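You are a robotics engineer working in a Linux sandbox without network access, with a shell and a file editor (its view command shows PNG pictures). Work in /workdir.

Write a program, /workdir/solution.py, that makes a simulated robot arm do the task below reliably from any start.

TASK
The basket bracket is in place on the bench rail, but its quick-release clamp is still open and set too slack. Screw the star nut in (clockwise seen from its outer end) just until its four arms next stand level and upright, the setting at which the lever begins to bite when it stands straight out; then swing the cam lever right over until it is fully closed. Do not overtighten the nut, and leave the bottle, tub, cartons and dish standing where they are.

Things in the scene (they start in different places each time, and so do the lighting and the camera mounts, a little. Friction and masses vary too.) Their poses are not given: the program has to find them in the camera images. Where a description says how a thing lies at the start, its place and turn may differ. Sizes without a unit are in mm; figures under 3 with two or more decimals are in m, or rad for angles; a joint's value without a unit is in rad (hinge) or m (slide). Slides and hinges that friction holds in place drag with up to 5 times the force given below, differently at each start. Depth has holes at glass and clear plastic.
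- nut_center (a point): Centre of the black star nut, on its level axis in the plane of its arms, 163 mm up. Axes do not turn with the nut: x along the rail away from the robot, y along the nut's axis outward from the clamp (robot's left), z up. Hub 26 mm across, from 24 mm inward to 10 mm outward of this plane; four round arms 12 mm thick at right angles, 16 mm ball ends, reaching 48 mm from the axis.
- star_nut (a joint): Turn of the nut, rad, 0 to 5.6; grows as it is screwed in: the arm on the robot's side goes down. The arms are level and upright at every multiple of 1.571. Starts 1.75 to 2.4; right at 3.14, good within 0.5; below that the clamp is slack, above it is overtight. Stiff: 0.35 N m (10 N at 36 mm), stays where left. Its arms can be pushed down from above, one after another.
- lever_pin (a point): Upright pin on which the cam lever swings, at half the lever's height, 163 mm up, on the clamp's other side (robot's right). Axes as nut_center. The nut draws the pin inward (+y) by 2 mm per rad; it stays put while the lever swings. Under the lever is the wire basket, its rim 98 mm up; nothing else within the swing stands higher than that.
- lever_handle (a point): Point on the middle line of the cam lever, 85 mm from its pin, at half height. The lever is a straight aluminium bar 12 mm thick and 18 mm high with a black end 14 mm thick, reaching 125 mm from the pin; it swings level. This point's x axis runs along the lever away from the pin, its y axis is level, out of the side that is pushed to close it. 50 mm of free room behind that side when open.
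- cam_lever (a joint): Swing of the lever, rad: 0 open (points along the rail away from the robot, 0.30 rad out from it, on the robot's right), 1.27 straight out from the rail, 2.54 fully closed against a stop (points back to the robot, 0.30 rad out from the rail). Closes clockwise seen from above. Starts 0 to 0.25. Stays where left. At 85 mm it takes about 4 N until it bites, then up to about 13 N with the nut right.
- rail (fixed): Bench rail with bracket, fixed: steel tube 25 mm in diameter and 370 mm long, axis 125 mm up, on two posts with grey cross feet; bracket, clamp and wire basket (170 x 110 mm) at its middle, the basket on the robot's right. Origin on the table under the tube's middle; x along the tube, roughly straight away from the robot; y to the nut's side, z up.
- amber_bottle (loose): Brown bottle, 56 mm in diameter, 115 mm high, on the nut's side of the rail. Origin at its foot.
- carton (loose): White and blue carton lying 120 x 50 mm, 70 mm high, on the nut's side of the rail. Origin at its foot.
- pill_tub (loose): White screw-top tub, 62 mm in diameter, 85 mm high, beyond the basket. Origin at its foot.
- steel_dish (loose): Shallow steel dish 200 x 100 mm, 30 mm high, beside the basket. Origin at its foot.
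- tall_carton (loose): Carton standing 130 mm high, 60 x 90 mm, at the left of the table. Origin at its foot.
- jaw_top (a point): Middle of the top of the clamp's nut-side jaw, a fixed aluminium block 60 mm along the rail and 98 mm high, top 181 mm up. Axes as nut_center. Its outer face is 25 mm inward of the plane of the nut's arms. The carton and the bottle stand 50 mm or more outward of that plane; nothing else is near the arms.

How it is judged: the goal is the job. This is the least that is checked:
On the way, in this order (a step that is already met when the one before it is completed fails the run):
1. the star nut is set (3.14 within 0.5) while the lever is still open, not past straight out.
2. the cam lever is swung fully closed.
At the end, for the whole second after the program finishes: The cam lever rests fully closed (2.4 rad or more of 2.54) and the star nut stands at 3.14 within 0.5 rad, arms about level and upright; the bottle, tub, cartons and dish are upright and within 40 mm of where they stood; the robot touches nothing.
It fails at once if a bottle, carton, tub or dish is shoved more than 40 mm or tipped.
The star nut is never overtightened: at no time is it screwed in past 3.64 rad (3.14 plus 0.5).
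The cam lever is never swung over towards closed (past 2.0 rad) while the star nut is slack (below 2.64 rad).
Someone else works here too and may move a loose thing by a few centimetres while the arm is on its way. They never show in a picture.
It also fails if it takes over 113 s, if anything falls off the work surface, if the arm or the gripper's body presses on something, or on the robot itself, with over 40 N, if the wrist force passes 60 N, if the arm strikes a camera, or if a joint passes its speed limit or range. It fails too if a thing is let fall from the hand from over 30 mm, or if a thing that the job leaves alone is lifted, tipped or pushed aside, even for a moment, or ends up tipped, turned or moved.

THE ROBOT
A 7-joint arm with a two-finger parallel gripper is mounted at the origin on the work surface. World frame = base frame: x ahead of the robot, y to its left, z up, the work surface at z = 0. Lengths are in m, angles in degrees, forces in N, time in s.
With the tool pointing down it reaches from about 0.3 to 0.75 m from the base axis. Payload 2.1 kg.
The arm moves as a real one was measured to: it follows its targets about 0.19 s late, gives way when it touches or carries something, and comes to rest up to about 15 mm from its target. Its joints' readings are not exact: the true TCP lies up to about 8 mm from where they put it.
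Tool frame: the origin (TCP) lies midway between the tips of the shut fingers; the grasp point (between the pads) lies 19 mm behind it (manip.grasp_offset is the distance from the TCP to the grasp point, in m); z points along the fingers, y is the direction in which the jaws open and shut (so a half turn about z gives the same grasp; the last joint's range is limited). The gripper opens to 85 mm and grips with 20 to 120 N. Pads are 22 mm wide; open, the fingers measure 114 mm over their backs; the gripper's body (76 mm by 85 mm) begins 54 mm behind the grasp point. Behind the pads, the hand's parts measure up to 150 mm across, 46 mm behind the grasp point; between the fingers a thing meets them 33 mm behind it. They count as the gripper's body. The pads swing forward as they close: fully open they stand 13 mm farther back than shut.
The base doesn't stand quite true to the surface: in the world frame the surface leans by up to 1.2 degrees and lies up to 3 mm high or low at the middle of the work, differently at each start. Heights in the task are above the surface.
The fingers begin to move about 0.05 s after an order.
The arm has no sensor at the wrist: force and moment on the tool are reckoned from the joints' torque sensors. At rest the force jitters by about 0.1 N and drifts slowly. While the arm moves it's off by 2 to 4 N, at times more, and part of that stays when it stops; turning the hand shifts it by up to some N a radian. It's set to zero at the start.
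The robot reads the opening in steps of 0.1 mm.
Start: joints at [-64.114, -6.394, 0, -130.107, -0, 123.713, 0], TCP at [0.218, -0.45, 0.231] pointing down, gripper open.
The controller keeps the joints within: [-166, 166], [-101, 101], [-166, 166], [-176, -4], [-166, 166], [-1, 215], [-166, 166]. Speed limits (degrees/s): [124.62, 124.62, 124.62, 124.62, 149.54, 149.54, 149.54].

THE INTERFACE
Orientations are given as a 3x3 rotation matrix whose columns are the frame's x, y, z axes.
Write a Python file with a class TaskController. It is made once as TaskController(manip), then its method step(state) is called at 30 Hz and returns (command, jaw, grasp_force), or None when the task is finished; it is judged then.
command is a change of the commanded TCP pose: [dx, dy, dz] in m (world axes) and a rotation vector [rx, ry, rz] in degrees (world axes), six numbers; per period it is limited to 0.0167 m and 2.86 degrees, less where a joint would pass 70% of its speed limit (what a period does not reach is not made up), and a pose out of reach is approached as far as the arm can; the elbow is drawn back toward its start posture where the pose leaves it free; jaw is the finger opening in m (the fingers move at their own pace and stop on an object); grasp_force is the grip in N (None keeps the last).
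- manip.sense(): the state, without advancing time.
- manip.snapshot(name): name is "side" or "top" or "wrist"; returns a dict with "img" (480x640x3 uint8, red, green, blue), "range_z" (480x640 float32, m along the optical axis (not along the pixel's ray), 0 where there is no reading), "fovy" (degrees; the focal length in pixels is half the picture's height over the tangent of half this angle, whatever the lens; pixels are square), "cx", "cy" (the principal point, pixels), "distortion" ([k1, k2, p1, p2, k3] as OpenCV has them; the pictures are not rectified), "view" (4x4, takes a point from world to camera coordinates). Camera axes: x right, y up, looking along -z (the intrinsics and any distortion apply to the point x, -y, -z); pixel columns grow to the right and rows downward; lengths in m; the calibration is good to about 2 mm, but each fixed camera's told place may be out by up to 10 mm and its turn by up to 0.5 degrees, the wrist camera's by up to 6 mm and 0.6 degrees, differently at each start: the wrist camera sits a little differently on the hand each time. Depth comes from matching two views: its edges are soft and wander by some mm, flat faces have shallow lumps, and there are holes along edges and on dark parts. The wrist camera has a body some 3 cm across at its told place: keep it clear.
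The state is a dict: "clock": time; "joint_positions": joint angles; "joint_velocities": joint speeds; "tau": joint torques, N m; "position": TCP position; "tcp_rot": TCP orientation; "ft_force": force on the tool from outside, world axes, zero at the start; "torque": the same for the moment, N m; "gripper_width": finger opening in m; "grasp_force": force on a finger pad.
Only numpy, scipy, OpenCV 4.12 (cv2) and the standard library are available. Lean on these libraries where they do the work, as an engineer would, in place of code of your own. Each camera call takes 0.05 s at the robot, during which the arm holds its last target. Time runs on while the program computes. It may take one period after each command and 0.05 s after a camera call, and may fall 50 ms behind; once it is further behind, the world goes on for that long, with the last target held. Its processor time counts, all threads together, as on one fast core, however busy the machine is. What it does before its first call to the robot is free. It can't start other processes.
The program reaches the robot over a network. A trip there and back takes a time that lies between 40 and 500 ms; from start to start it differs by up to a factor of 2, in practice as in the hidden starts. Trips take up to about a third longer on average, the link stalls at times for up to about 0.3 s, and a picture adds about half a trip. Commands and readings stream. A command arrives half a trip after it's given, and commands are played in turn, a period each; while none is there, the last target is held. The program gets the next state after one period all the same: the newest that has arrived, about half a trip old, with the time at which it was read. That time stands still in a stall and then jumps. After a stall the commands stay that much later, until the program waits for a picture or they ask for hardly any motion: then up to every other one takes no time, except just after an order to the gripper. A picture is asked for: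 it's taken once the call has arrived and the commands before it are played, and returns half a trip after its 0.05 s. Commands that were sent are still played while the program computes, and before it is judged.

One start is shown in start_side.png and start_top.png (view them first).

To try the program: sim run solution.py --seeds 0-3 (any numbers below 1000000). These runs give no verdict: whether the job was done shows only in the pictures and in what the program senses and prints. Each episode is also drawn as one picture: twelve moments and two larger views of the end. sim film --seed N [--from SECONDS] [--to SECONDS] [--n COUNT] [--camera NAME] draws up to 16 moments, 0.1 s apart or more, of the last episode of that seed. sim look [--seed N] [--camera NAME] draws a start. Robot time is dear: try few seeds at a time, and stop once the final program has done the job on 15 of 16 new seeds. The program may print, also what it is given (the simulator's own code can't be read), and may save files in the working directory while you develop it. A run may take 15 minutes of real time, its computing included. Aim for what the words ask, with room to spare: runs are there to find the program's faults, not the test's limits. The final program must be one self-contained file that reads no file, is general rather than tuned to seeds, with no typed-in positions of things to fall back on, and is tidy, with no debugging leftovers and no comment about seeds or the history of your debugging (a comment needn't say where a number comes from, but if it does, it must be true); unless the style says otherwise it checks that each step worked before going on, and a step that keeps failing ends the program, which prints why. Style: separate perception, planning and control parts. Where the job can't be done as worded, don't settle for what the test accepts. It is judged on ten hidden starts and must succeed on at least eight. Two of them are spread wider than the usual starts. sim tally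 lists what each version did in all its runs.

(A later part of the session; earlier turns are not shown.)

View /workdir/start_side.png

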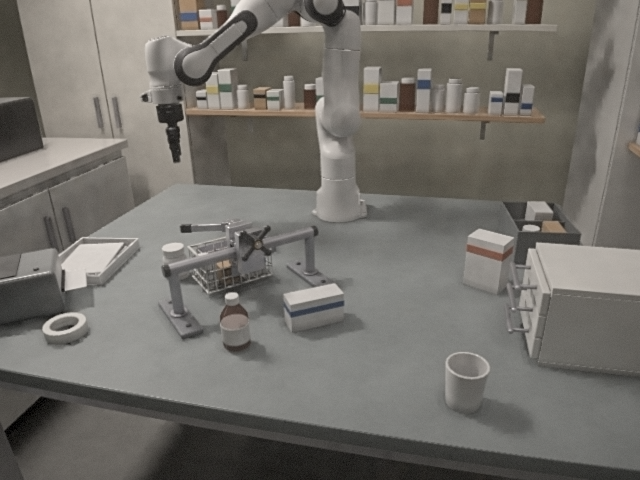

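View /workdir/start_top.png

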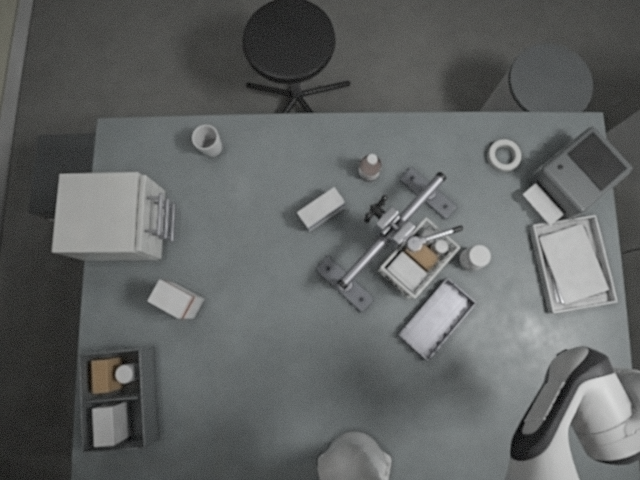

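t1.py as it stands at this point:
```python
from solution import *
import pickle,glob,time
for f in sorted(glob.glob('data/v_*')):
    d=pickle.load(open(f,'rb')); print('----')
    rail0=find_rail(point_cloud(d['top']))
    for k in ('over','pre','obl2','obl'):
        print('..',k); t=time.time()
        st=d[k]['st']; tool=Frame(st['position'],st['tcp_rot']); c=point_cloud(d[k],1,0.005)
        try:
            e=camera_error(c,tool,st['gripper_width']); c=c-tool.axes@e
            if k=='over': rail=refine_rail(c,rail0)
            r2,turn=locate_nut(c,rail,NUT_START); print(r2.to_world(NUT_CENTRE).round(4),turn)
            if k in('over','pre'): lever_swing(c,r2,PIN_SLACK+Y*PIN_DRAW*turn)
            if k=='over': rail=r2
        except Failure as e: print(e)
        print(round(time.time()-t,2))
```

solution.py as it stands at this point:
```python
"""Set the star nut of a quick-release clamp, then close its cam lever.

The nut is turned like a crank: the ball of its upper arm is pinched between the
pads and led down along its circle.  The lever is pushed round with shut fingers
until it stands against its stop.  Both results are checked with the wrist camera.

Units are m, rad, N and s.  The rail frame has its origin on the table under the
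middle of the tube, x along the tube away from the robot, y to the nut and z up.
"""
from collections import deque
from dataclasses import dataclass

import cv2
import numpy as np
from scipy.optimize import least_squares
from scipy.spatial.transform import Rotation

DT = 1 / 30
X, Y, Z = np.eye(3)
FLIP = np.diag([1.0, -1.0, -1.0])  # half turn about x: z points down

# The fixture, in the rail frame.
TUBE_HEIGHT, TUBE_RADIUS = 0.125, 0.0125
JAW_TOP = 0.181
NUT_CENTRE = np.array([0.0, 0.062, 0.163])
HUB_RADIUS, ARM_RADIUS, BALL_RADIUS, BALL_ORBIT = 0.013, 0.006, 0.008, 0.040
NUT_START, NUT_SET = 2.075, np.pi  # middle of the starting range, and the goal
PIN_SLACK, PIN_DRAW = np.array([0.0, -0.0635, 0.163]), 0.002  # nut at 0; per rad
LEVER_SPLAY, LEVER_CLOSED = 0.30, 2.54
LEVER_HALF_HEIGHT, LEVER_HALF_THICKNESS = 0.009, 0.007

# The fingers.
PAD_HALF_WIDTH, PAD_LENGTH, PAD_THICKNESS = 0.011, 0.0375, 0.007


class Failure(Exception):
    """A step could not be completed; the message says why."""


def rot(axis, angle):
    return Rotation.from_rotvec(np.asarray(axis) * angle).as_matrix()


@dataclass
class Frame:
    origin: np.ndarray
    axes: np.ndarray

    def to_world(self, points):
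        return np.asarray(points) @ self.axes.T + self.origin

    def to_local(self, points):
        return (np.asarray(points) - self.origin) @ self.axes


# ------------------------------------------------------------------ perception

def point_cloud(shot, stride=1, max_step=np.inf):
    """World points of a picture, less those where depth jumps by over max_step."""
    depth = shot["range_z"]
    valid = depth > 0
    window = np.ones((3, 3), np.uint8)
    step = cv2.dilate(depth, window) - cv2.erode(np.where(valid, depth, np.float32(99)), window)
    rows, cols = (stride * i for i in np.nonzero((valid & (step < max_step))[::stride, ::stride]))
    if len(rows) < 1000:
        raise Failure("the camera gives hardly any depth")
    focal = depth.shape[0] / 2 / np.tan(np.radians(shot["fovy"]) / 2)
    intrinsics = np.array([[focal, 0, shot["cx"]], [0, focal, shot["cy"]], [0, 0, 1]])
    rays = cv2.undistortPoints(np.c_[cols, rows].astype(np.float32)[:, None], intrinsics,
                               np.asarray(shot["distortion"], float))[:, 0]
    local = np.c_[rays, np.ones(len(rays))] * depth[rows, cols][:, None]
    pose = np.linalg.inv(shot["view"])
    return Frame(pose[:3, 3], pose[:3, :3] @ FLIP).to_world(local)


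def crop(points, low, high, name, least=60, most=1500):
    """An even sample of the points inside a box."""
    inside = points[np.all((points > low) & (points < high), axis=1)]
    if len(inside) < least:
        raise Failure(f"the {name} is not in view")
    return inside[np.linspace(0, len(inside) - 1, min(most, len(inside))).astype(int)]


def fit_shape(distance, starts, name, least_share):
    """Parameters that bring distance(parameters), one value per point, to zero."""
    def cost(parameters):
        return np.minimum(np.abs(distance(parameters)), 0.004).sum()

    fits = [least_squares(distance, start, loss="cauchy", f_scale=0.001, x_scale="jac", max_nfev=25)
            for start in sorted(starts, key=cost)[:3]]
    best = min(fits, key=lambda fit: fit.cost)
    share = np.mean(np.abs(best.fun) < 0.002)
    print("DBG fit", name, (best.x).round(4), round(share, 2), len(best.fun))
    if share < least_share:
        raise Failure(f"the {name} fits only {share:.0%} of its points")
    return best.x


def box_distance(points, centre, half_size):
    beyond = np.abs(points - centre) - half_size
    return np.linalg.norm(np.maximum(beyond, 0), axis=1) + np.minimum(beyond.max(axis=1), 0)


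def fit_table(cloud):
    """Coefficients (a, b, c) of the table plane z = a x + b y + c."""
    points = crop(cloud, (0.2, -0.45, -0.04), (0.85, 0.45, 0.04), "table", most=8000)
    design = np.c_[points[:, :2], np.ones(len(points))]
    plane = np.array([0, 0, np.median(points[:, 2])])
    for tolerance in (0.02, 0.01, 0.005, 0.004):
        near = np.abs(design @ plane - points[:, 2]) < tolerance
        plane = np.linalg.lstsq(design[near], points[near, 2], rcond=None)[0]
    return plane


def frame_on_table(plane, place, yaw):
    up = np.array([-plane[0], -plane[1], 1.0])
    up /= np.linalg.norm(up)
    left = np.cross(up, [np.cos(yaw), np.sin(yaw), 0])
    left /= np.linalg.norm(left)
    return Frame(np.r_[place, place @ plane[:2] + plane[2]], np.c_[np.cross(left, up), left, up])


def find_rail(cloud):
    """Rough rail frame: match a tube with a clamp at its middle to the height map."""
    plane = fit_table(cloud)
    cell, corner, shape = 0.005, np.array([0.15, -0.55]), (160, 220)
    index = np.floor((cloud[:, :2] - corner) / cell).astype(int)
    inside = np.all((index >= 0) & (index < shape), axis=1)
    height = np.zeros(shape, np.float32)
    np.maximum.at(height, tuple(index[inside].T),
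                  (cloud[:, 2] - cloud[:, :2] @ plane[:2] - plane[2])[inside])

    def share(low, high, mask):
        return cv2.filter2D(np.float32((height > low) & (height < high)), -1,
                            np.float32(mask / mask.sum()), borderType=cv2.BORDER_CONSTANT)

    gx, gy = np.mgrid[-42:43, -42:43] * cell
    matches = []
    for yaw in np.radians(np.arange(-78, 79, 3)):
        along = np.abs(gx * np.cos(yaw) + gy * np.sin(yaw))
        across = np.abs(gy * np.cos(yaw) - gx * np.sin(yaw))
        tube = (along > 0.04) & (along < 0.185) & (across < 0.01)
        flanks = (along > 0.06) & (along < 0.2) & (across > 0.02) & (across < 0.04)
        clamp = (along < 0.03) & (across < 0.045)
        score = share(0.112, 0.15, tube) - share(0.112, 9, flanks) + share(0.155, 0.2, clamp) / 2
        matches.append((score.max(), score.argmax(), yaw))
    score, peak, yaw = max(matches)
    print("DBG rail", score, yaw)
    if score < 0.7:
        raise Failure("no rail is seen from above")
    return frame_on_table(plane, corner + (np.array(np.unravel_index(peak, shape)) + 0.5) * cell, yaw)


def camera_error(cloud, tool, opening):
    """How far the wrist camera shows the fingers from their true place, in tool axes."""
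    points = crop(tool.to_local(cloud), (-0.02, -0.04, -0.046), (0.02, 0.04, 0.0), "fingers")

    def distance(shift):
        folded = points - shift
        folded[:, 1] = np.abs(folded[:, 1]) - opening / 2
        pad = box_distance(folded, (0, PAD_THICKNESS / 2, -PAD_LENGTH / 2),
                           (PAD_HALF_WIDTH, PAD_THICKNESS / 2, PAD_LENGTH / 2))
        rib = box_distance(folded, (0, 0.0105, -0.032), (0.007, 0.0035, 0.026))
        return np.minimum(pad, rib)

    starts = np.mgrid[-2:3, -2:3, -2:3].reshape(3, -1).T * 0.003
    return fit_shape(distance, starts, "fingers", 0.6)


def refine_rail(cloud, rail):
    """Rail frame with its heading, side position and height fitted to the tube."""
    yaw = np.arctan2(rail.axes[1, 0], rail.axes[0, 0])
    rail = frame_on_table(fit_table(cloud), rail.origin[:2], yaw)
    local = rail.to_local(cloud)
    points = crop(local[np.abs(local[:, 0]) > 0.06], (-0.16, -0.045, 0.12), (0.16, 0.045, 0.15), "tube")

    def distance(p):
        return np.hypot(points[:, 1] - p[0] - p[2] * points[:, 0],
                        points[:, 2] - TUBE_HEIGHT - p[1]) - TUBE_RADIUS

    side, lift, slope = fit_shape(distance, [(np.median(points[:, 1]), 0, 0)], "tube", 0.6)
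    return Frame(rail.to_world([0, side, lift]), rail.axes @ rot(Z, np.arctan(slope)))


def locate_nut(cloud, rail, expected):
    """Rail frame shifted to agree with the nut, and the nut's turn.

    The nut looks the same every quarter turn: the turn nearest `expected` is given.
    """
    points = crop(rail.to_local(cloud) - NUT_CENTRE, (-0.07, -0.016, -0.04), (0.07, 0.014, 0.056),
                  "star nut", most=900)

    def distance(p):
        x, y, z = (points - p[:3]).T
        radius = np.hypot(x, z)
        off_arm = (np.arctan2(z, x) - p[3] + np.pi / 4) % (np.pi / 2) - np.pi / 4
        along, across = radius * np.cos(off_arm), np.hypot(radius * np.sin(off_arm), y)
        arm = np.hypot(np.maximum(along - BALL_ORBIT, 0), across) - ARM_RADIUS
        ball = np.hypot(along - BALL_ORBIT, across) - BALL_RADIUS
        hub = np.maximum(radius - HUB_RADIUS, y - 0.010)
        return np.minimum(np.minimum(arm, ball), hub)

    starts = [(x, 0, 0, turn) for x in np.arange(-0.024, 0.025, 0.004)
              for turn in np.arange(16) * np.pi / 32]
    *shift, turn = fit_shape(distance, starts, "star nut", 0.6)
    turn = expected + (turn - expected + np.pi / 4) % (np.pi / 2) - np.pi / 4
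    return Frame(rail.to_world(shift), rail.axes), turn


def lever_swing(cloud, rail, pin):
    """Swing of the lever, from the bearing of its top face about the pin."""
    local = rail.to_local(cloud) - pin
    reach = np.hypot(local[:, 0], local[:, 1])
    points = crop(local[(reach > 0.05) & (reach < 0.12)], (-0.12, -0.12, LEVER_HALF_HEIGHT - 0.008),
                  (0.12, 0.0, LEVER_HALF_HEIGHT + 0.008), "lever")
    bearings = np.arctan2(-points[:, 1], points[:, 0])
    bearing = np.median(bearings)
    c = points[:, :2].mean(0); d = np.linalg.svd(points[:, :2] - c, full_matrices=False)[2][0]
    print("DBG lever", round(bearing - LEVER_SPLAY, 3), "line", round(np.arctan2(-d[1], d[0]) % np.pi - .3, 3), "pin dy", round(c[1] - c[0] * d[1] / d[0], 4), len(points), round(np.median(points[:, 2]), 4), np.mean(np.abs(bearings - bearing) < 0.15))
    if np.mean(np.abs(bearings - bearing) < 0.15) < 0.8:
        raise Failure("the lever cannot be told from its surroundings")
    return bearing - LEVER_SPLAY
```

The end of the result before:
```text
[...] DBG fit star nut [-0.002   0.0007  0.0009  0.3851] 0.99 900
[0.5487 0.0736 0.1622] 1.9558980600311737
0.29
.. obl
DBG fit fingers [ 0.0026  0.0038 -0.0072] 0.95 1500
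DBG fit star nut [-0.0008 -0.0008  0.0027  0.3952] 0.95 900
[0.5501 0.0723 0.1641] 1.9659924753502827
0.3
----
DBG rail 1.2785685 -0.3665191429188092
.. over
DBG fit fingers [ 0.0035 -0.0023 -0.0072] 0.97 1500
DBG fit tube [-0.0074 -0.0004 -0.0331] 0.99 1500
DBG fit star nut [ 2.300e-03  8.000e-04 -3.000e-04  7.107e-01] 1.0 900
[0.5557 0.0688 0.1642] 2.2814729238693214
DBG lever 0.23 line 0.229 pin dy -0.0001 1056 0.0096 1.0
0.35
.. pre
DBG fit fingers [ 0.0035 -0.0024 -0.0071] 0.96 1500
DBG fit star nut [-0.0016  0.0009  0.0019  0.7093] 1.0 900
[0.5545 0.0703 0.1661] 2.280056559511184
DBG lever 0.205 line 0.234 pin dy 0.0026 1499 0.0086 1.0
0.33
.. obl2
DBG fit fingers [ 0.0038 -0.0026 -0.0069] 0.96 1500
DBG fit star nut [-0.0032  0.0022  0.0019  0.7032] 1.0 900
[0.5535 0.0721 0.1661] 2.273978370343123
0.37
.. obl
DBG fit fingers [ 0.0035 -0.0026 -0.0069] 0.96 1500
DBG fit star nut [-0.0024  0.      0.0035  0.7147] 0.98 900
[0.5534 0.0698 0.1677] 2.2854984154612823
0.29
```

```bash
cd /workdir; python3 - <<'E'
s=open('solution.py').read()
a=s.index('def camera_error'); b=s.index('def refine_rail')
s=s[:a]+'''def camera_error(cloud, tool, opening):
    """How far the wrist camera shows the fingers from their true place, in tool axes."""
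    local = tool.to_local(cloud)
    section = crop(local, (-0.022, -0.04, -0.029), (0.022, 0.04, -0.014), "fingers")[:, :2]

    def distance(shift):
        folded = np.abs(section - shift) - (0, opening / 2)
        pad = box_distance(folded, (0, PAD_THICKNESS / 2), (PAD_HALF_WIDTH, PAD_THICKNESS / 2))
        rib = box_distance(folded, (0, 1.5 * PAD_THICKNESS), (RIB_HALF_WIDTH, PAD_THICKNESS / 2))
        return np.minimum(pad, rib)

    shift = fit_shape(distance, np.mgrid[-4:5, -4:5].reshape(2, -1).T * 0.002, "finger outline", 0.6)
    local[:, :2] -= shift
    local[:, 1] = np.abs(local[:, 1]) - opening / 2
    rear = crop(local, (-0.005, 0.001, -PAD_LENGTH - 0.01), (0.009, 0.005, -PAD_LENGTH + 0.01),
                "rear face of the pads", least=20)
    print("DBG rear", len(rear), np.percentile(rear[:, 2], [10, 25, 50, 75, 90]).round(4))
    return np.r_[shift, np.median(rear[:, 2]) + PAD_LENGTH]


'''+s[b:]
s=s.replace("PAD_HALF_WIDTH, PAD_LENGTH, PAD_THICKNESS = 0.011, 0.0375, 0.007\n","PAD_HALF_WIDTH, PAD_LENGTH, PAD_THICKNESS = 0.011, 0.0375, 0.007\nRIB_HALF_WIDTH = 0.007  # a rib as thick as the pad runs along each pad's back\n")
s+='''

# -------------------------------------------------------------------- planning

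NUT_OPENING = 0.028  # clears the ball, and keeps the inner finger off the clamp's jaw
RELEASE_OPENING = 0.023
PINCH_DEPTH = 0.012  # of the ball's centre behind the fingertips
PINCH_LEAN = np.radians(15)  # leans the fingers away from the clamp's jaw
PUSH_RADIUS = 0.108
PUSH_DEPTH = 0.014  # of the fingertips below the lever's middle
CLEAR_HEIGHT = 0.245  # fingertips pass over the whole fixture


@dataclass
class Arc:
    """The circle the TCP follows while it drives a hinge, by the hinge's value."""
    centre: np.ndarray
    axis: np.ndarray
    spoke: np.ndarray  # centre to TCP at value 0
    attitude: np.ndarray  # of the tool at value 0
    tool_turns: bool

    @property
    def radius(self):
        return np.linalg.norm(self.spoke)

    def point(self, value):
        return self.centre + rot(self.axis, value) @ self.spoke

    def tangent(self, value):
        return np.cross(self.axis, self.point(value) - self.centre) / self.radius

    def orientation(self, value):
        return rot(self.axis, value * self.tool_turns) @ self.attitude

    def value_at(self, position, near):
        spoke, offset = self.point(near) - self.centre, position - self.centre
        return near + np.arctan2(np.cross(spoke, offset) @ self.axis, spoke @ offset)


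def look_pose(rail):
    """Tool pose from which the wrist camera sees tube, nut and lever."""
    return rail.to_world([0.02, -0.01, 0.32]), rail.axes @ FLIP


def above(rail, point):
    return rail.to_world([*rail.to_local(point)[:2], CLEAR_HEIGHT])


def pin_position(turn):
    return PIN_SLACK + Y * PIN_DRAW * turn


def nut_arc(rail):
    """Path for the ball that stands on top at the start and points at the robot when set."""
    attitude = rail.axes @ rot(-Y, PINCH_LEAN) @ FLIP
    return Arc(rail.to_world(NUT_CENTRE) + PINCH_DEPTH * attitude[:, 2], rail.axes @ -Y,
               rail.axes @ X * BALL_ORBIT, attitude, tool_turns=False)


def lever_arc(rail, turn):
    """Path on which the edges of the shut pads lie flat on the lever's side."""
    lever = rail.axes @ rot(-Z, LEVER_SPLAY)
    return Arc(rail.to_world(pin_position(turn) - Z * PUSH_DEPTH), rail.axes @ -Z,
               lever @ [PUSH_RADIUS, LEVER_HALF_THICKNESS + PAD_HALF_WIDTH, 0],
               lever @ rot(Z, np.pi / 2) @ FLIP @ rot(Z, np.pi), tool_turns=True)


# --------------------------------------------------------------------- control

LAG = 0.9  # longest usual time from a command until the state shows its effect
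FORCE_LIMIT = 52.0
STIFFNESS = 2000.0


class Arm:
    """Motions as generators that yield one command per period."""

    def __init__(self, state):
        self.state = state
        self.target = np.array(state["position"])
        self.attitude = np.array(state["tcp_rot"])
        self.opening, self.grip = state["gripper_width"], 40.0
        self.force_zero = np.zeros(3)

    @property
    def position(self):
        return np.asarray(self.state["position"])

    @property
    def force(self):
        return self.state["ft_force"] - self.force_zero

    def tare(self):
        self.force_zero = np.array(self.state["ft_force"])

    def command(self, position, attitude):
        """One period's step towards a pose, small enough for the arm to take it whole."""
        step = position - self.target
        step *= 0.012 / max(np.linalg.norm(step), 0.012)
        turn = Rotation.from_matrix(attitude @ self.attitude.T).as_rotvec()
        turn *= 0.04 / max(np.linalg.norm(turn), 0.04)
        self.target, self.attitude = self.target + step, rot(turn, 1) @ self.attitude
        return np.r_[step, np.degrees(turn)], self.opening, self.grip

    def hold(self, seconds):
        for _ in range(round(seconds / DT)):
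            yield self.command(self.target, self.attitude)

    def rest(self):
        yield from self.hold(LAG)
        for _ in range(30):
            if np.abs(self.state["joint_velocities"]).max() < 0.5:
                break
            yield from self.hold(DT)

    def move(self, position, attitude=None, speed=0.22, guard=np.inf):
        """Straight smooth move of the target; fails if the force passes `guard`."""
        start, start_attitude = self.target, self.attitude
        attitude = start_attitude if attitude is None else attitude
        turn = Rotation.from_matrix(attitude @ start_attitude.T).as_rotvec()
        seconds = 1.5 * max(np.linalg.norm(position - start) / speed, np.linalg.norm(turn) / 1.0, 0.15)
        for u in np.linspace(0, 1, round(seconds / DT) + 1)[1:]:
            if np.linalg.norm(self.force) > guard:
                raise Failure("the fingers met something on their way")
            u = u * u * (3 - 2 * u)
            yield self.command(start + u * (position - start), rot(turn, u) @ start_attitude)

    def settle(self, position, tolerance):
        """Shift the target until the arm, which stops short of it, stands at `position`."""
        yield from self.rest()
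        for _ in range(3):
            error = position - self.position
            print("DBG settle", error.round(4))
            if np.linalg.norm(error) < tolerance:
                return
            yield from self.move(self.target + error, speed=0.05)
            yield from self.rest()
        if np.linalg.norm(position - self.position) > 3 * tolerance:
            raise Failure("the arm does not reach its place")

    def set_fingers(self, opening, grip):
        self.opening, self.grip = opening, grip
        yield from self.hold(LAG + 0.3)

    def drive(self, arc, value, goal, speed):
        """Drive a hinge along its arc until it reaches `goal` or stalls; returns its value."""
        value = smooth = arc.value_at(self.position, value)
        trim = self.target - arc.point(value)
        travel = arc.radius * value
        for i in range(round(30 / DT)):
            value = arc.value_at(self.position, value)
            smooth += 0.3 * (value - smooth)
            load = np.linalg.norm(self.force)
            LOG.append((self.state["clock"], value, travel - arc.radius * value, *self.force, *self.target, *self.position, *arc.tangent(value), *arc.axis, self.state["gripper_width"], *(self.position-arc.point(value))))
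            if value >= goal or load > FORCE_LIMIT - 7:
                break
            travel += DT * np.clip(min(0.7 * arc.radius * (goal - value), (FORCE_LIMIT - load) / (STIFFNESS * LAG), (i+1) * DT * 0.03), 0.002, speed)
            yield self.command(arc.point(smooth) + (travel - arc.radius * smooth) * arc.tangent(smooth) + trim,
                               arc.orientation(smooth))
        yield from self.move(self.position + trim, speed=0.04)
        return value


LOG = []
# ------------------------------------------------------------------------ task

class TaskController:
    def __init__(self, manip):
        self.manip = manip
        self.arm = Arm(manip.sense())
        self.rail = None
        self.turn = NUT_START
        self.swing = 0.0
        self.script = self.run()

    def step(self, state):
        self.arm.state = state
        return next(self.script, None)

    def run(self):
        try:
            self.rail = find_rail(point_cloud(self.manip.snapshot("top")))
            yield from self.look()
            yield from self.turn_nut()
            yield from self.look()
            yield from self.push_lever()
            yield from self.look()
        except Failure as failure:
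            print("stopped:", failure)
        import pickle, time
        pickle.dump(LOG, open("data/log_%d.pkl" % (time.time() * 1000), "wb"))

    def look(self):
        arm = self.arm
        arm.opening = NUT_OPENING
        yield from arm.move(*look_pose(self.rail))
        yield from arm.rest()
        shot = self.manip.snapshot("wrist")
        state = self.manip.sense()
        tool = Frame(np.asarray(state["position"]), np.asarray(state["tcp_rot"]))
        cloud = point_cloud(shot, max_step=0.005)
        cloud -= tool.axes @ camera_error(cloud, tool, state["gripper_width"])
        self.rail, self.turn = locate_nut(cloud, refine_rail(cloud, self.rail), self.turn)
        self.swing = lever_swing(cloud, self.rail, pin_position(self.turn))
        print(f"{state['clock']:.1f} s: nut {self.turn:.2f} rad, lever {self.swing:.2f} rad")

    def turn_nut(self):
        arm, arc = self.arm, nut_arc(self.rail)
        pinch = arc.point(self.turn)
        hover = pinch - 0.035 * arc.attitude[:, 2]
        yield from arm.move(hover, arc.attitude)
        yield from arm.settle(hover, 0.002)
        arm.tare()
        yield from arm.move(arm.target + pinch - hover, speed=0.04, guard=15)
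        yield from arm.settle(pinch, 0.002)
        arm.tare()
        yield from arm.set_fingers(0.0, 120)
        print("DBG grip", arm.state["gripper_width"], arm.force.round(1), (arm.position - pinch).round(4))
        self.turn = yield from arm.drive(arc, self.turn, NUT_SET, 0.008)
        print("DBG drove", self.turn, arm.state["clock"])
        yield from arm.set_fingers(RELEASE_OPENING, 40)
        yield from arm.move(arm.target - 0.08 * arc.attitude[:, 2], speed=0.1)

    def push_lever(self):
        arm, arc = self.arm, lever_arc(self.rail, self.turn)
        behind = self.swing - 0.012 / arc.radius
        entry = arc.point(behind)
        arm.opening = 0.0
        yield from arm.move(above(self.rail, entry), arc.orientation(behind))
        yield from arm.move(entry + 0.04 * Z)
        yield from arm.settle(entry + 0.04 * Z, 0.004)
        arm.tare()
        yield from arm.move(arm.target - 0.04 * Z, speed=0.04, guard=15)
        yield from arm.rest()
        arm.tare()
        swing = yield from arm.drive(arc, behind, LEVER_CLOSED + 0.08, 0.03)
        print("DBG drove", swing, arm.state["clock"], arm.state["joint_positions"].round())
        yield from arm.move(arm.target - 0.01 * arc.tangent(swing), speed=0.05)
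        yield from arm.move(above(self.rail, arm.target), speed=0.12)
'''
open('solution.py','w').write(s)
E
python3 t1.py | grep -E "rear|outline|^\[|---"
python3 -c "
from solution import *
r=Frame(np.zeros(3),np.eye(3)); a=lever_arc(r,3.14)
for v in (0,1.27,2.54): print(a.point(v).round(3),a.tangent(v).round(2),a.orientation(v)[:,0].round(2),a.orientation(v)[:,2])
a=nut_arc(r)
for v in (1.571,2.2,3.14): print(a.point(v).round(3),a.tangent(v).round(2),a.orientation(v)[:,2])
"
```

```text
----
DBG fit finger outline [ 0.0049 -0.0016] 1.0 1500
DBG rear 255 [-0.0407 -0.0391 -0.038  -0.0373 -0.0368]
[0.622  0.0499 0.1656] 2.1412892860550956
DBG fit finger outline [ 0.005 -0.001] 1.0 1500
DBG rear 219 [-0.0399 -0.039  -0.0381 -0.0373 -0.037 ]
[0.6202 0.0501 0.1663] 2.1435597329719824
DBG fit finger outline [ 0.0052 -0.001 ] 1.0 1500
DBG rear 279 [-0.0402 -0.0388 -0.0379 -0.0373 -0.0368]
[0.6206 0.0501 0.1666] 2.1478650185036257
DBG fit finger outline [ 0.0048 -0.0013] 1.0 1500
DBG rear 240 [-0.0405 -0.0387 -0.0377 -0.0371 -0.0366]
[0.6212 0.0498 0.1682] 2.1654219014619316
----
DBG fit finger outline [0.0025 0.0036] 1.0 1500
DBG rear 302 [-0.0464 -0.0447 -0.0419 -0.04   -0.0394]
[0.5508 0.073  0.1642] 1.9531224007926253
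DBG fit finger outline [0.0026 0.0037] 1.0 1500
DBG rear 292 [-0.0463 -0.0449 -0.0419 -0.0401 -0.0393]
[0.5492 0.0735 0.1651] 1.9571182160672622
DBG fit finger outline [0.0027 0.0036] 1.0 1500
DBG rear 321 [-0.0463 -0.0447 -0.0416 -0.04   -0.0391]
[0.5486 0.0737 0.1653] 1.955927793957585
DBG fit finger outline [0.0026 0.0036] 1.0 1481
DBG rear 274 [-0.0464 -0.0446 -0.0422 -0.0403 -0.0393]
[0.5498 0.0733 0.1664] 1.9675570772374975
----
DBG fit finger outline [ 0.0036 -0.0021] 1.0 1500
DBG rear 310 [-0.0433 -0.042  -0.0409 -0.0402 -0.0397]
[0.5556 0.0691 0.168 ] 2.281589663819277
DBG fit finger outline [ 0.0036 -0.0021] 1.0 1500
DBG rear 280 [-0.0433 -0.0419 -0.0408 -0.0402 -0.0396]
[0.5547 0.0706 0.1699] 2.27984019768503
DBG fit finger outline [ 0.0039 -0.0025] 1.0 1465
DBG rear 299 [-0.0431 -0.0418 -0.0409 -0.0402 -0.0397]
[0.5537 0.0722 0.1697] 2.273902882903742
DBG fit finger outline [ 0.0036 -0.0025] 1.0 1411
DBG rear 301 [-0.0432 -0.0418 -0.0407 -0.04   -0.0397]
[0.5541 0.0713 0.1711] 2.285675020777769
[ 0.108 -0.072  0.149] [-0.13 -0.99 -0.  ] [-0.3  -0.96  0.  ] [ 0.  0. -1.]
[ 0.018 -0.165  0.149] [-0.99 -0.17 -0.  ] [-1. -0.  0.] [ 0.  0. -1.]
[-0.098 -0.106  0.149] [-0.45  0.89  0.  ] [-0.3   0.95  0.  ] [ 0.  0. -1.]
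[0.003 0.062 0.191] [-1. -0. -0.] [ 0.25881905  0.         -0.96592583]
[-0.02   0.062  0.184] [-0.81 -0.   -0.59] [ 0.25881905  0.         -0.96592583]
[-0.037  0.062  0.151] [-0. -0. -1.] [ 0.25881905  0.         -0.96592583]
```

```bash
cd /workdir; sed -i 's/ @ FLIP @ rot(Z, np.pi), tool/ @ FLIP, tool/; s/np.median(rear\[:, 2\]) + PAD_LENGTH/np.percentile(rear[:, 2], 75) + PAD_LENGTH/' solution.py; sim run solution.py --seeds 0-1
cat > lg.py <<'E'
import pickle,glob,sys,numpy as np
np.set_printoptions(linewidth=200,suppress=True,precision=1)
for f in sorted(glob.glob('data/log_*'))[-int(sys.argv[1]):]:
    L=np.array(pickle.load(open(f,'rb'))); print(f)
    for r in L[::int(sys.argv[2])]:
        t,a=r[12:15],r[15:18]; B=np.array([t,np.cross(t,a),a])
        print('%.1f val %.3f lead %.1f'%(r[0],r[1],r[2]*1e3),'F(t,r,a)',B@r[3:6],'cmd-pos',B@(r[6:9]-r[9:12])*1e3,'off',B@r[19:22]*1e3,'w %.1f'%(r[18]*1e3))
E
python3 lg.py 2 18
```

```text
seed 0: ran (86.34 s, 1.97 s of it while the program computed)
  peaks (forces smoothed over 0.04 s; joint_speed as a share of its limit): {'wrist_N': 49.7, 'joint_speed': 0.44}
  printed:
    DBG rail 1.2785685 -0.3665191429188092
    DBG fit finger outline [ 0.0036 -0.0022] 1.0 1500
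    DBG rear 306 [-0.0437 -0.0424 -0.041  -0.0402 -0.0396]
    DBG fit tube [-0.0078 -0.0004 -0.0334] 0.99 1500
    DBG fit star nut [ 2.200e-03  8.000e-04 -2.000e-04  7.078e-01] 1.0 900
    DBG lever 0.23 line 0.228 pin dy -0.0002 955 0.0093 1.0
    7.8 s: nut 2.28 rad, lever 0.23 rad
    DBG settle [-0.0002  0.0005  0.0041]
    DBG settle [-0.0008 -0.0004  0.0008]
    DBG settle [ 0.0041  0.0014 -0.0041]
    DBG settle [ 0.0029  0.001  -0.0014]
    DBG settle [ 0.0029  0.0009 -0.0015]
    DBG grip 0.009438 [-3.1  0.8  1.9] [-0.0004  0.0041  0.0018]
    DBG drove 3.141719824440705 33.7417
    DBG fit finger outline [ 0.0035 -0.0027] 1.0 1500
    DBG rear 277 [-0.0424 -0.0415 -0.0406 -0.04   -0.0396]
    DBG fit tube [-0.0003 -0.0005  0.0008] 0.99 1500
    DBG fit star nut [ 0.0006  0.0007 -0.0001  0.0916] 0.99 900
    DBG lever 0.232 line 0.233 pin dy 0.0001 971 0.0094 1.0
    38.8 s: nut 3.23 rad, lever 0.23 rad
    DBG settle [0.0033 0.001  0.0055]
    DBG settle [-0.0016 -0.0005  0.0008]
    DBG drove 2.5674344143735324 78.875 [  -2.  -18.   -4. -154.   -5.  135.   96.]
    DBG fit finger outline [ 0.0037 -0.0017] 1.0 1500
    DBG rear 317 [-0.0435 -0.0419 -0.0408 -0.0401 -0.0395]
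    DBG fit tube [ 0.     -0.0004 -0.0002] 1.0 1500
    DBG fit star nut [-0.0003  0.0009 -0.0002  0.0909] 1.0 900
    DBG lever 2.548 line 2.542 pin dy 0.0005 1500 0.009 1.0
    84.6 s: nut 3.23 rad, lever 2.55 rad
seed 1: ran (80.4 s, 1.45 s of it while the program computed)
  peaks (forces smoothed over 0.04 s; joint_speed as a share of its limit): {'wrist_N': 38.87, 'joint_speed': 0.49}
  printed:
    DBG rail 1.2773206 0.20943951023931956
    DBG fit finger outline [0.0025 0.0037] 1.0 1500
    DBG rear 280 [-0.0465 -0.0449 -0.0415 -0.0398 -0.039 ]
    DBG fit tube [-0.0207 -0.0009 -0.0354] 1.0 1500
    DBG fit star nut [9.000e-03 9.000e-04 2.000e-04 3.831e-01] 1.0 900
    DBG lever 0.106 line 0.099 pin dy -0.0007 1052 0.0092 1.0
    7.7 s: nut 1.95 rad, lever 0.11 rad
    DBG settle [-0.0005  0.0024  0.0039]
    DBG settle [-0.0006 -0.0016  0.0008]
    DBG settle [ 0.0044 -0.0015 -0.0035]
    DBG settle [0.0027 0.0003 0.0009]
    DBG settle [0.0018 0.0002 0.0001]
    DBG grip 0.009438 [-6.4  0.4  4.7] [-0.0021  0.0023  0.0004]
    DBG drove 3.2906586046606203 35.4167
    DBG fit finger outline [0.0026 0.0034] 1.0 1500
    DBG rear 306 [-0.0466 -0.0449 -0.0419 -0.0399 -0.0392]
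    DBG fit tube [-0.0008 -0.0009  0.0032] 1.0 1500
    DBG fit star nut [-0.0000e+00  8.0000e-04  0.0000e+00  1.1923e+00] 1.0 900
    DBG lever 0.106 line 0.116 pin dy 0.0008 1000 0.0094 1.0
    40.5 s: nut 2.76 rad, lever 0.11 rad
    DBG settle [ 0.0031 -0.0033  0.0059]
    DBG settle [-0.0015 -0.0006  0.0002]
    DBG drove 2.5527486346869015 73.9917 [ -11.   -2.   -2. -137.   -3.  136.   53.]
    DBG fit finger outline [0.0025 0.0037] 1.0 1500
    DBG rear 303 [-0.0463 -0.0445 -0.0416 -0.0398 -0.0391]
    DBG fit tube [-0.0008 -0.0008 -0.0017] 0.99 1500
    DBG fit star nut [ 4.0000e-04  8.0000e-04 -0.0000e+00  1.1953e+00] 1.0 900
    DBG lever 2.553 line 2.545 pin dy 0.0006 1500 0.009 1.0
    78.8 s: nut 2.77 rad, lever 2.55 rad
seed 0 drawn, picture: /workdir/pics/film_6_0.png
seed 1 drawn, picture: /workdir/pics/film_6_1.png
2 run
data/log_1799215751811.pkl
18.5 val 1.988 lead -0.0 F(t,r,a) [ 3.8  6.8 -1.5] cmd-pos [-8.1 -2.6  2.5] off [ 0.   1.  -2.6] w 9.4
19.1 val 1.988 lead 3.9 F(t,r,a) [ 4.   6.8 -1.4] cmd-pos [-4.2 -2.6  2.6] off [ 0.   1.  -2.6] w 9.4
19.7 val 1.991 lead 8.6 F(t,r,a) [ 2.6  7.  -1.4] cmd-pos [ 0.5 -2.5  2.5] off [ 0.   1.  -2.6] w 9.4
20.3 val 1.995 lead 13.2 F(t,r,a) [-0.3  4.8 -1.4] cmd-pos [ 5.2 -2.6  2.5] off [-0.   1.  -2.6] w 9.4
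20.9 val 1.995 lead 18.0 F(t,r,a) [-2.   4.4 -1. ] cmd-pos [10.  -2.5  2.6] off [ 0.   0.9 -2.6] w 9.4
21.5 val 1.995 lead 22.8 F(t,r,a) [-4.3  3.6 -0.9] cmd-pos [14.8 -2.5  2.6] off [ 0.   0.9 -2.7] w 9.4
22.1 val 1.995 lead 27.6 F(t,r,a) [-6.1  2.8 -0.9] cmd-pos [19.6 -2.4  2.7] off [ 0.   0.8 -2.7] w 9.4
22.7 val 2.005 lead 32.0 F(t,r,a) [-8.   2.1 -1.1] cmd-pos [24.  -2.4  2.7] off [ 0.   0.8 -2.8] w 9.4
23.3 val 2.025 lead 36.0 F(t,r,a) [-9.6  1.8 -1.3] cmd-pos [28.  -2.5  2.7] off [ 0.   0.8 -2.8] w 9.4
23.9 val 2.049 lead 39.9 F(t,r,a) [-11.3   1.2  -1.4] cmd-pos [31.9 -2.6  2.8] off [-0.   0.8 -2.8] w 9.4
24.5 val 2.074 lead 43.7 F(t,r,a) [-12.3   0.9  -1.7] cmd-pos [35.8 -2.8  2.8] off [-0.   0.8 -2.9] w 9.4
25.1 val 2.101 lead 47.4 F(t,r,a) [-13.7   0.8  -1.8] cmd-pos [39.6 -3.   2.8] off [-0.   0.8 -2.9] w 9.4
25.7 val 2.126 lead 51.2 F(t,r,a) [-15.2   0.7  -2.1] cmd-pos [43.4 -3.1  2.8] off [ 0.   0.7 -2.9] w 9.4
26.3 val 2.151 lead 55.0 F(t,r,a) [-16.3   0.6  -2.1] cmd-pos [47.3 -3.3  2.9] off [ 0.   0.7 -3. ] w 9.4
26.9 val 2.174 lead 58.9 F(t,r,a) [-17.2   1.2  -1.7] cmd-pos [51.2 -3.4  2.9] off [ 0.   0.7 -3. ] w 9.4
27.5 val 2.199 lead 62.7 F(t,r,a) [-17.7   1.   -1.6] cmd-pos [55.1 -3.6  2.9] off [ 0.   0.6 -3. ] w 9.4
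28.1 val 2.221 lead 66.6 F(t,r,a) [-19.1   1.5  -1.7] cmd-pos [59.1 -3.7  3. ] off [ 0.   0.6 -3. ] w 9.4
28.7 val 2.245 lead 70.4 F(t,r,a) [-19.9   1.9  -1.6] cmd-pos [63.  -3.8  3. ] off [ 0.   0.6 -3.1] w 9.4
29.3 val 2.269 lead 74.3 F(t,r,a) [-20.9   2.3  -1.9] cmd-pos [66.9 -3.9  3. ] off [-0.   0.5 -3.1] w 9.4
29.9 val 2.293 lead 78.1 F(t,r,a) [-22.2   3.4  -2. ] cmd-pos [70.9 -4.   3.1] off [-0.   0.5 -3.1] w 9.4
30.5 val 2.316 lead 82.0 F(t,r,a) [-23.3   4.5  -2.6] cmd-pos [74.9 -4.1  3.1] off [ 0.   0.4 -3.2] w 9.4
31.1 val 2.340 lead 85.8 F(t,r,a) [-24.2   5.6  -2.7] cmd-pos [78.8 -4.2  3.1] off [-0.   0.3 -3.2] w 9.4
31.7 val 2.363 lead 89.7 F(t,r,a) [-24.9   7.4  -2.6] cmd-pos [82.8 -4.3  3.2] off [ 0.   0.3 -3.2] w 9.4
32.3 val 2.388 lead 93.5 F(t,r,a) [-25.9   9.6  -2.7] cmd-pos [86.7 -4.3  3.2] off [ 0.   0.2 -3.3] w 9.4
32.9 val 2.413 lead 97.3 F(t,r,a) [-27.1  11.8  -2.8] cmd-pos [90.6 -4.5  3.3] off [ 0.   0.2 -3.3] w 9.4
47.7 val 0.010 lead 0.9 F(t,r,a) [ 0.1  0.1 -0.1] cmd-pos [3.  4.1 0.6] off [ 0.  -1.1 -6.4] w 0.0
48.3 val 0.033 lead 8.3 F(t,r,a) [-0.4  0.6 -0.5] cmd-pos [10.4  4.4  0.6] off [-0.  -1.3 -6.4] w 0.0
48.9 val 0.078 lead 19.9 F(t,r,a) [-4.3  0.6 -0.4] cmd-pos [21.8  4.7  0.5] off [ 0.  -1.6 -6.3] w 0.0
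49.5 val 0.172 lead 25.2 F(t,r,a) [-4.8 -1.8 -1.1] cmd-pos [26.7  5.5  0.3] off [ 0.  -1.5 -6.2] w 0.0
50.0 val 0.308 lead 25.8 F(t,r,a) [-4.3 -2.1 -2.4] cmd-pos [26.9  4.3 -0. ] off [ 0.  -0.2 -5.8] w 0.0
50.7 val 0.447 lead 25.8 F(t,r,a) [-4.4 -1.1 -4.8] cmd-pos [26.4  1.5 -0.9] off [ 0.   2.8 -4.9] w 0.0
51.2 val 0.576 lead 26.8 F(t,r,a) [-6.  -0.8 -2.6] cmd-pos [27.  -0.1 -1.6] off [-0.   4.3 -4.2] w 0.0
51.9 val 0.709 lead 27.4 F(t,r,a) [-6.4 -0.6 -2.2] cmd-pos [27.1 -0.  -1.7] off [-0.   4.3 -4.1] w 0.0
52.5 val 0.843 lead 27.8 F(t,r,a) [-6.2 -0.4 -1.4] cmd-pos [27.   0.  -1.8] off [-0.   4.3 -4. ] w 0.0
53.0 val 0.974 lead 28.6 F(t,r,a) [-6.7 -0.3 -2. ] cmd-pos [27.3 -0.2 -1.9] off [ 0.   4.3 -4. ] w 0.0
53.6 val 1.106 lead 29.2 F(t,r,a) [-6.1 -0.3 -1.2] cmd-pos [27.5 -0.3 -1.9] off [ 0.   4.3 -3.9] w 0.0
54.3 val 1.238 lead 29.9 F(t,r,a) [-6.5  0.5 -0.3] cmd-pos [27.8 -0.5 -1.9] off [-0.   4.2 -3.9] w 0.0
54.9 val 1.372 lead 30.3 F(t,r,a) [-7.9  2.1  0.3] cmd-pos [27.8 -0.7 -1.9] off [-0.   4.2 -3.9] w 0.0
55.4 val 1.495 lead 31.2 F(t,r,a) [-8.8  1.6  0.2] cmd-pos [28.4 -1.3 -1.9] off [-0.   4.2 -4. ] w -0.0
56.1 val 1.610 lead 32.7 F(t,r,a) [-10.2   2.1   0.6] cmd-pos [29.6 -1.6 -1.8] off [-0.   4.4 -4. ] w -0.0
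56.7 val 1.723 lead 34.0 F(t,r,a) [-12.2   2.5   1.4] cmd-pos [30.7 -2.1 -1.8] off [-0.   4.5 -4. ] w -0.0
57.2 val 1.833 lead 35.3 F(t,r,a) [-12.1   2.2   1.7] cmd-pos [31.9 -2.7 -1.7] off [ 0.   4.6 -4.1] w -0.0
57.9 val 1.945 lead 36.1 F(t,r,a) [-13.9   1.    0.5] cmd-pos [32.5 -3.1 -1.6] off [-0.   4.7 -4.2] w -0.0
58.5 val 2.056 lead 36.7 F(t,r,a) [-13.4   2.3   1.5] cmd-pos [33.1 -3.4 -1.6] off [-0.   4.7 -4.3] w -0.0
59.1 val 2.164 lead 37.3 F(t,r,a) [-14.8   3.3   2.8] cmd-pos [33.7 -3.9 -1.5] off [ 0.   4.8 -4.3] w -0.0
59.7 val 2.274 lead 37.3 F(t,r,a) [-16.2   2.6   2.5] cmd-pos [33.7 -4.4 -1.4] off [ 0.   4.9 -4.4] w -0.0
60.3 val 2.382 lead 37.2 F(t,r,a) [-15.8   4.5   2.6] cmd-pos [33.6 -4.8 -1.3] off [-0.   4.9 -4.5] w -0.0
60.9 val 2.488 lead 34.3 F(t,r,a) [-16.    5.1   1.8] cmd-pos [30.8 -5.3 -1.3] off [ 0.   5.  -4.6] w -0.0
61.5 val 2.542 lead 32.8 F(t,r,a) [-18.5   6.    2.3] cmd-pos [29.4 -6.7 -1.1] off [-0.   5.5 -4.7] w -0.0
62.1 val 2.544 lead 36.1 F(t,r,a) [-20.1   6.8   1.7] cmd-pos [32.6 -7.4 -1.1] off [-0.   6.2 -4.8] w -0.0
62.7 val 2.545 lead 39.5 F(t,r,a) [-21.4   6.4   2.2] cmd-pos [36.  -7.5 -1. ] off [ 0.   6.2 -4.8] w -0.0
63.2 val 2.545 lead 42.9 F(t,r,a) [-23.3   5.9   2.9] cmd-pos [39.4 -7.5 -1. ] off [-0.   6.2 -4.9] w -0.0
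63.9 val 2.546 lead 46.2 F(t,r,a) [-24.8   5.7   3.4] cmd-pos [42.8 -7.5 -0.9] off [-0.   6.2 -4.9] w -0.0
64.5 val 2.546 lead 49.6 F(t,r,a) [-26.5   5.5   3.9] cmd-pos [46.1 -7.4 -0.9] off [-0.   6.2 -5. ] w -0.0
65.1 val 2.547 lead 52.9 F(t,r,a) [-27.7   5.2   4.2] cmd-pos [49.5 -7.4 -0.8] off [-0.   6.2 -5. ] w -0.0
65.7 val 2.547 lead 56.2 F(t,r,a) [-29.1   5.3   4.7] cmd-pos [52.7 -7.4 -0.8] off [-0.   6.2 -5.1] w -0.0
66.3 val 2.548 lead 59.4 F(t,r,a) [-31.    5.4   5.5] cmd-pos [56.  -7.4 -0.7] off [ 0.   6.1 -5.1] w -0.0
66.9 val 2.549 lead 62.7 F(t,r,a) [-32.4   5.5   6. ] cmd-pos [59.2 -7.4 -0.6] off [-0.   6.1 -5.2] w -0.0
67.5 val 2.549 lead 65.9 F(t,r,a) [-34.2   5.9   6.6] cmd-pos [62.4 -7.3 -0.6] off [ 0.   6.1 -5.3] w -0.0
68.1 val 2.550 lead 69.0 F(t,r,a) [-35.8   5.8   7. ] cmd-pos [65.6 -7.3 -0.5] off [-0.   6.  -5.3] w -0.0
68.7 val 2.551 lead 72.2 F(t,r,a) [-37.4   5.9   7.4] cmd-pos [68.7 -7.3 -0.5] off [-0.   6.  -5.4] w -0.0
69.3 val 2.551 lead 75.3 F(t,r,a) [-39.1   6.4   7.9] cmd-pos [71.9 -7.3 -0.4] off [ 0.   6.  -5.4] w -0.0
69.8 val 2.552 lead 78.4 F(t,r,a) [-40.8   6.7   8.5] cmd-pos [74.9 -7.2 -0.4] off [ 0.   6.  -5.5] w -0.0
70.4 val 2.552 lead 81.3 F(t,r,a) [-42.5   6.8   9.2] cmd-pos [77.9 -7.2 -0.3] off [ 0.   6.  -5.5] w -0.0
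data/log_1799215761390.pkl
20.9 val 2.285 lead -0.0 F(t,r,a) [1.2 3.5 0.4] cmd-pos [-4.1 -9.7 -3.7] off [ 0.   2.7 -3.6] w 9.4
21.5 val 2.285 lead 3.9 F(t,r,a) [1.1 3.6 0.4] cmd-pos [-0.2 -9.7 -3.7] off [-0.   2.7 -3.6] w 9.4
22.1 val 2.286 lead 8.7 F(t,r,a) [0.5 3.  0.8] cmd-pos [ 4.6 -9.7 -3.6] off [ 0.   2.7 -3.6] w 9.4
22.6 val 2.288 lead 13.4 F(t,r,a) [-1.5  3.1  1. ] cmd-pos [ 9.3 -9.7 -3.6] off [ 0.   2.7 -3.6] w 9.4
23.3 val 2.290 lead 18.1 F(t,r,a) [-3.3  3.9  1. ] cmd-pos [14.1 -9.7 -3.7] off [-0.   2.6 -3.6] w 9.4
23.9 val 2.292 lead 22.8 F(t,r,a) [-5.   4.5  1.6] cmd-pos [18.8 -9.6 -3.7] off [ 0.   2.6 -3.6] w 9.4
24.5 val 2.297 lead 27.4 F(t,r,a) [-6.8  4.3  1.7] cmd-pos [23.4 -9.6 -3.7] off [-0.   2.6 -3.6] w 9.4
25.1 val 2.314 lead 31.5 F(t,r,a) [-8.   4.5  1.7] cmd-pos [27.7 -9.6 -3.7] off [-0.   2.5 -3.6] w 9.4
25.7 val 2.331 lead 35.7 F(t,r,a) [-9.4  4.8  1.7] cmd-pos [31.9 -9.6 -3.6] off [-0.   2.5 -3.7] w 9.4
26.3 val 2.353 lead 39.6 F(t,r,a) [-11.1   5.3   2.2] cmd-pos [36.  -9.6 -3.6] off [ 0.   2.5 -3.7] w 9.4
26.9 val 2.385 lead 43.1 F(t,r,a) [-12.3   5.6   3.1] cmd-pos [39.8 -9.6 -3.5] off [-0.   2.5 -3.7] w 9.4
27.5 val 2.407 lead 47.0 F(t,r,a) [-13.1   5.8   2.8] cmd-pos [43.8 -9.8 -3.5] off [ 0.   2.4 -3.7] w 9.4
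28.1 val 2.434 lead 50.7 F(t,r,a) [-14.3   7.    3.2] cmd-pos [47.8 -9.7 -3.5] off [ 0.   2.4 -3.8] w 9.4
28.7 val 2.463 lead 54.4 F(t,r,a) [-15.7   7.2   3.2] cmd-pos [51.6 -9.7 -3.5] off [ 0.   2.4 -3.8] w 9.4
29.3 val 2.494 lead 58.0 F(t,r,a) [-17.2   8.4   3.7] cmd-pos [55.4 -9.7 -3.4] off [ 0.   2.4 -3.8] w 9.4
29.9 val 2.525 lead 61.5 F(t,r,a) [-18.4   9.7   3.7] cmd-pos [59.2 -9.7 -3.4] off [ 0.   2.3 -3.9] w 9.4
30.5 val 2.557 lead 65.0 F(t,r,a) [-20.4  10.7   4.2] cmd-pos [63.  -9.7 -3.4] off [ 0.   2.3 -3.9] w 9.4
31.1 val 2.688 lead 64.6 F(t,r,a) [-12.4  -2.1   1.2] cmd-pos [63.3 -5.5 -3.4] off [-0.   3.2 -3.9] w 9.3
31.7 val 3.121 lead 49.2 F(t,r,a) [-15.3  -2.    1. ] cmd-pos [ 51.7 -15.5  -3.3] off [-0.   8.1 -4. ] w 9.0
47.9 val 0.115 lead 2.3 F(t,r,a) [0.1 0.2 0.1] cmd-pos [0.3 2.9 0.9] off [ 0.  -0.9 -6.4] w 0.0
48.5 val 0.123 lead 13.7 F(t,r,a) [ 0.2  0.1 -0. ] cmd-pos [11.7  2.7  0.7] off [ 0.  -0.6 -6.2] w 0.0
49.1 val 0.203 lead 21.9 F(t,r,a) [-2.6 -0.9 -1.2] cmd-pos [19.8 -0.3 -2.4] off [ 0.   2.5 -3.1] w 0.0
49.7 val 0.283 lead 29.2 F(t,r,a) [-4.4 -1.3 -0.6] cmd-pos [26.8 -0.4 -2.7] off [ 0.   2.9 -2.8] w 0.0
50.3 val 0.416 lead 30.4 F(t,r,a) [-4.6 -0.8 -0.5] cmd-pos [27.9 -1.5 -2.9] off [-0.   3.7 -2.6] w 0.0
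50.9 val 0.557 lead 30.7 F(t,r,a) [-4.5 -2.   0.7] cmd-pos [28.  -1.2 -3. ] off [ 0.   3.5 -2.4] w 0.0
51.5 val 0.673 lead 33.7 F(t,r,a) [-5.2 -3.4  0.6] cmd-pos [30.9 -1.9 -3.1] off [-0.   3.4 -2.3] w 0.0
52.1 val 0.818 lead 33.3 F(t,r,a) [-3.9 -2.1  2.3] cmd-pos [30.4 -2.  -3.2] off [-0.   3.2 -2.3] w 0.0
52.7 val 0.958 lead 33.4 F(t,r,a) [-5.2 -2.2  3.1] cmd-pos [30.5 -2.3 -3.2] off [-0.   3.1 -2.3] w 0.0
53.3 val 1.100 lead 32.9 F(t,r,a) [-6.  -4.1  1.1] cmd-pos [30.1 -2.7 -3.2] off [ 0.   3.  -2.2] w 0.0
53.9 val 1.239 lead 32.8 F(t,r,a) [-4.8 -3.5  1.4] cmd-pos [30.1 -3.3 -3.2] off [ 0.   3.1 -2.2] w -0.0
54.5 val 1.370 lead 33.5 F(t,r,a) [-5.4 -5.6  0.9] cmd-pos [30.9 -3.9 -3.2] off [-0.   3.4 -2.3] w -0.0
55.1 val 1.499 lead 34.1 F(t,r,a) [-5.4 -5.2  2.5] cmd-pos [31.7 -4.3 -3.1] off [-0.   3.6 -2.4] w -0.0
55.7 val 1.627 lead 34.5 F(t,r,a) [-6.7 -5.2  2.4] cmd-pos [32.3 -4.8 -3. ] off [-0.   3.8 -2.4] w -0.0
56.3 val 1.754 lead 34.8 F(t,r,a) [-6.9 -4.8  3.9] cmd-pos [32.9 -5.3 -2.9] off [ 0.   4.  -2.6] w -0.0
56.9 val 1.881 lead 35.2 F(t,r,a) [-6.7 -5.3  1.6] cmd-pos [33.5 -5.8 -2.8] off [ 0.   4.2 -2.7] w -0.0
57.5 val 2.005 lead 35.9 F(t,r,a) [-6.3 -6.8  0.9] cmd-pos [34.5 -6.2 -2.6] off [ 0.   4.6 -2.9] w -0.0
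58.1 val 2.115 lead 37.7 F(t,r,a) [-5.3 -8.   1.8] cmd-pos [36.7 -6.9 -2.3] off [-0.   5.  -3.2] w -0.0
58.7 val 2.218 lead 40.3 F(t,r,a) [-5.6 -8.5  1.3] cmd-pos [39.6 -7.4 -2.1] off [-0.   5.4 -3.4] w -0.0
59.3 val 2.333 lead 41.8 F(t,r,a) [-5.  -7.4  0.9] cmd-pos [41.4 -7.1 -1.9] off [-0.   5.4 -3.6] w -0.0
59.9 val 2.447 lead 40.0 F(t,r,a) [-5.  -7.5 -0.8] cmd-pos [39.9 -7.5 -1.7] off [ 0.   5.3 -3.8] w -0.0
60.5 val 2.548 lead 34.3 F(t,r,a) [-7.4 -5.6 -1.4] cmd-pos [34.5 -8.1 -1.4] off [-0.   5.5 -4. ] w -0.0
61.1 val 2.554 lead 36.9 F(t,r,a) [-12.1  -4.4  -3.9] cmd-pos [37.1 -9.6 -1.5] off [-0.   6.8 -3.9] w -0.0
61.7 val 2.556 lead 39.7 F(t,r,a) [-14.5  -3.7  -3.4] cmd-pos [ 39.9 -10.   -1.5] off [ 0.   7.1 -3.9] w -0.0
62.3 val 2.556 lead 42.5 F(t,r,a) [-15.9  -4.4  -1.4] cmd-pos [ 42.7 -10.   -1.4] off [ 0.   7.2 -4.1] w -0.0
62.9 val 2.557 lead 45.4 F(t,r,a) [-17.4  -4.6  -0.7] cmd-pos [ 45.6 -10.1  -1.3] off [-0.   7.2 -4.1] w -0.0
63.5 val 2.558 lead 48.2 F(t,r,a) [-18.9  -4.7  -0.8] cmd-pos [ 48.4 -10.1  -1.3] off [-0.   7.2 -4.2] w -0.0
64.1 val 2.558 lead 51.0 F(t,r,a) [-20.4  -4.4  -1. ] cmd-pos [ 51.2 -10.1  -1.2] off [-0.   7.2 -4.2] w -0.0
64.7 val 2.559 lead 53.8 F(t,r,a) [-21.9  -4.   -1.3] cmd-pos [ 54.  -10.1  -1.2] off [-0.   7.2 -4.2] w -0.0
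65.3 val 2.559 lead 56.5 F(t,r,a) [-23.3  -3.8  -1.2] cmd-pos [ 56.7 -10.1  -1.2] off [ 0.   7.2 -4.3] w -0.0
65.9 val 2.560 lead 59.3 F(t,r,a) [-24.7  -3.7  -1.6] cmd-pos [ 59.5 -10.1  -1.2] off [ 0.   7.2 -4.3] w -0.0
66.5 val 2.560 lead 62.0 F(t,r,a) [-26.2  -3.7  -1.9] cmd-pos [ 62.2 -10.1  -1.2] off [ 0.   7.2 -4.3] w -0.0
67.1 val 2.561 lead 64.6 F(t,r,a) [-27.4  -3.7  -2.2] cmd-pos [ 64.9 -10.1  -1.2] off [ 0.   7.2 -4.3] w -0.0
67.7 val 2.561 lead 67.3 F(t,r,a) [-28.8  -3.5  -2.7] cmd-pos [ 67.5 -10.1  -1.2] off [ 0.   7.3 -4.3] w -0.0
68.3 val 2.562 lead 69.9 F(t,r,a) [-30.3  -3.2  -3.3] cmd-pos [ 70.2 -10.1  -1.1] off [-0.   7.3 -4.3] w -0.0
68.9 val 2.562 lead 72.6 F(t,r,a) [-31.6  -3.   -3.8] cmd-pos [ 72.8 -10.1  -1.1] off [ 0.   7.3 -4.3] w -0.0
69.5 val 2.563 lead 75.1 F(t,r,a) [-32.7  -2.7  -4.1] cmd-pos [ 75.4 -10.2  -1.2] off [-0.   7.3 -4.3] w -0.0
70.1 val 2.563 lead 77.7 F(t,r,a) [-33.9  -2.7  -4.3] cmd-pos [ 77.9 -10.1  -1.1] off [-0.   7.3 -4.3] w -0.0
70.7 val 2.564 lead 80.3 F(t,r,a) [-35.2  -2.7  -4.6] cmd-pos [ 80.5 -10.2  -1.1] off [ 0.   7.3 -4.4] w -0.0
71.3 val 2.564 lead 82.8 F(t,r,a) [-36.6  -2.6  -4.4] cmd-pos [ 83.  -10.2  -1.1] off [-0.   7.3 -4.4] w -0.0
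71.9 val 2.565 lead 85.3 F(t,r,a) [-37.9  -2.7  -4.2] cmd-pos [ 85.5 -10.2  -1. ] off [-0.   7.3 -4.4] w -0.0
72.5 val 2.565 lead 87.8 F(t,r,a) [-39.2  -3.   -3.9] cmd-pos [ 88.  -10.2  -1. ] off [ 0.   7.3 -4.5] w -0.0
73.1 val 2.566 lead 90.2 F(t,r,a) [-40.4  -2.8  -3.6] cmd-pos [ 90.4 -10.2  -0.9] off [-0.   7.3 -4.5] w -0.0
73.7 val 2.566 lead 92.7 F(t,r,a) [-41.7  -2.8  -3.3] cmd-pos [ 92.9 -10.2  -0.9] off [-0.   7.3 -4.6] w -0.0
74.3 val 2.567 lead 95.1 F(t,r,a) [-43.   -2.6  -3.1] cmd-pos [ 95.3 -10.2  -0.8] off [ 0.   7.3 -4.6] w -0.0
74.9 val 2.567 lead 97.4 F(t,r,a) [-44.1  -2.7  -2.8] cmd-pos [ 97.7 -10.2  -0.8] off [-0.   7.4 -4.7] w -0.0
```

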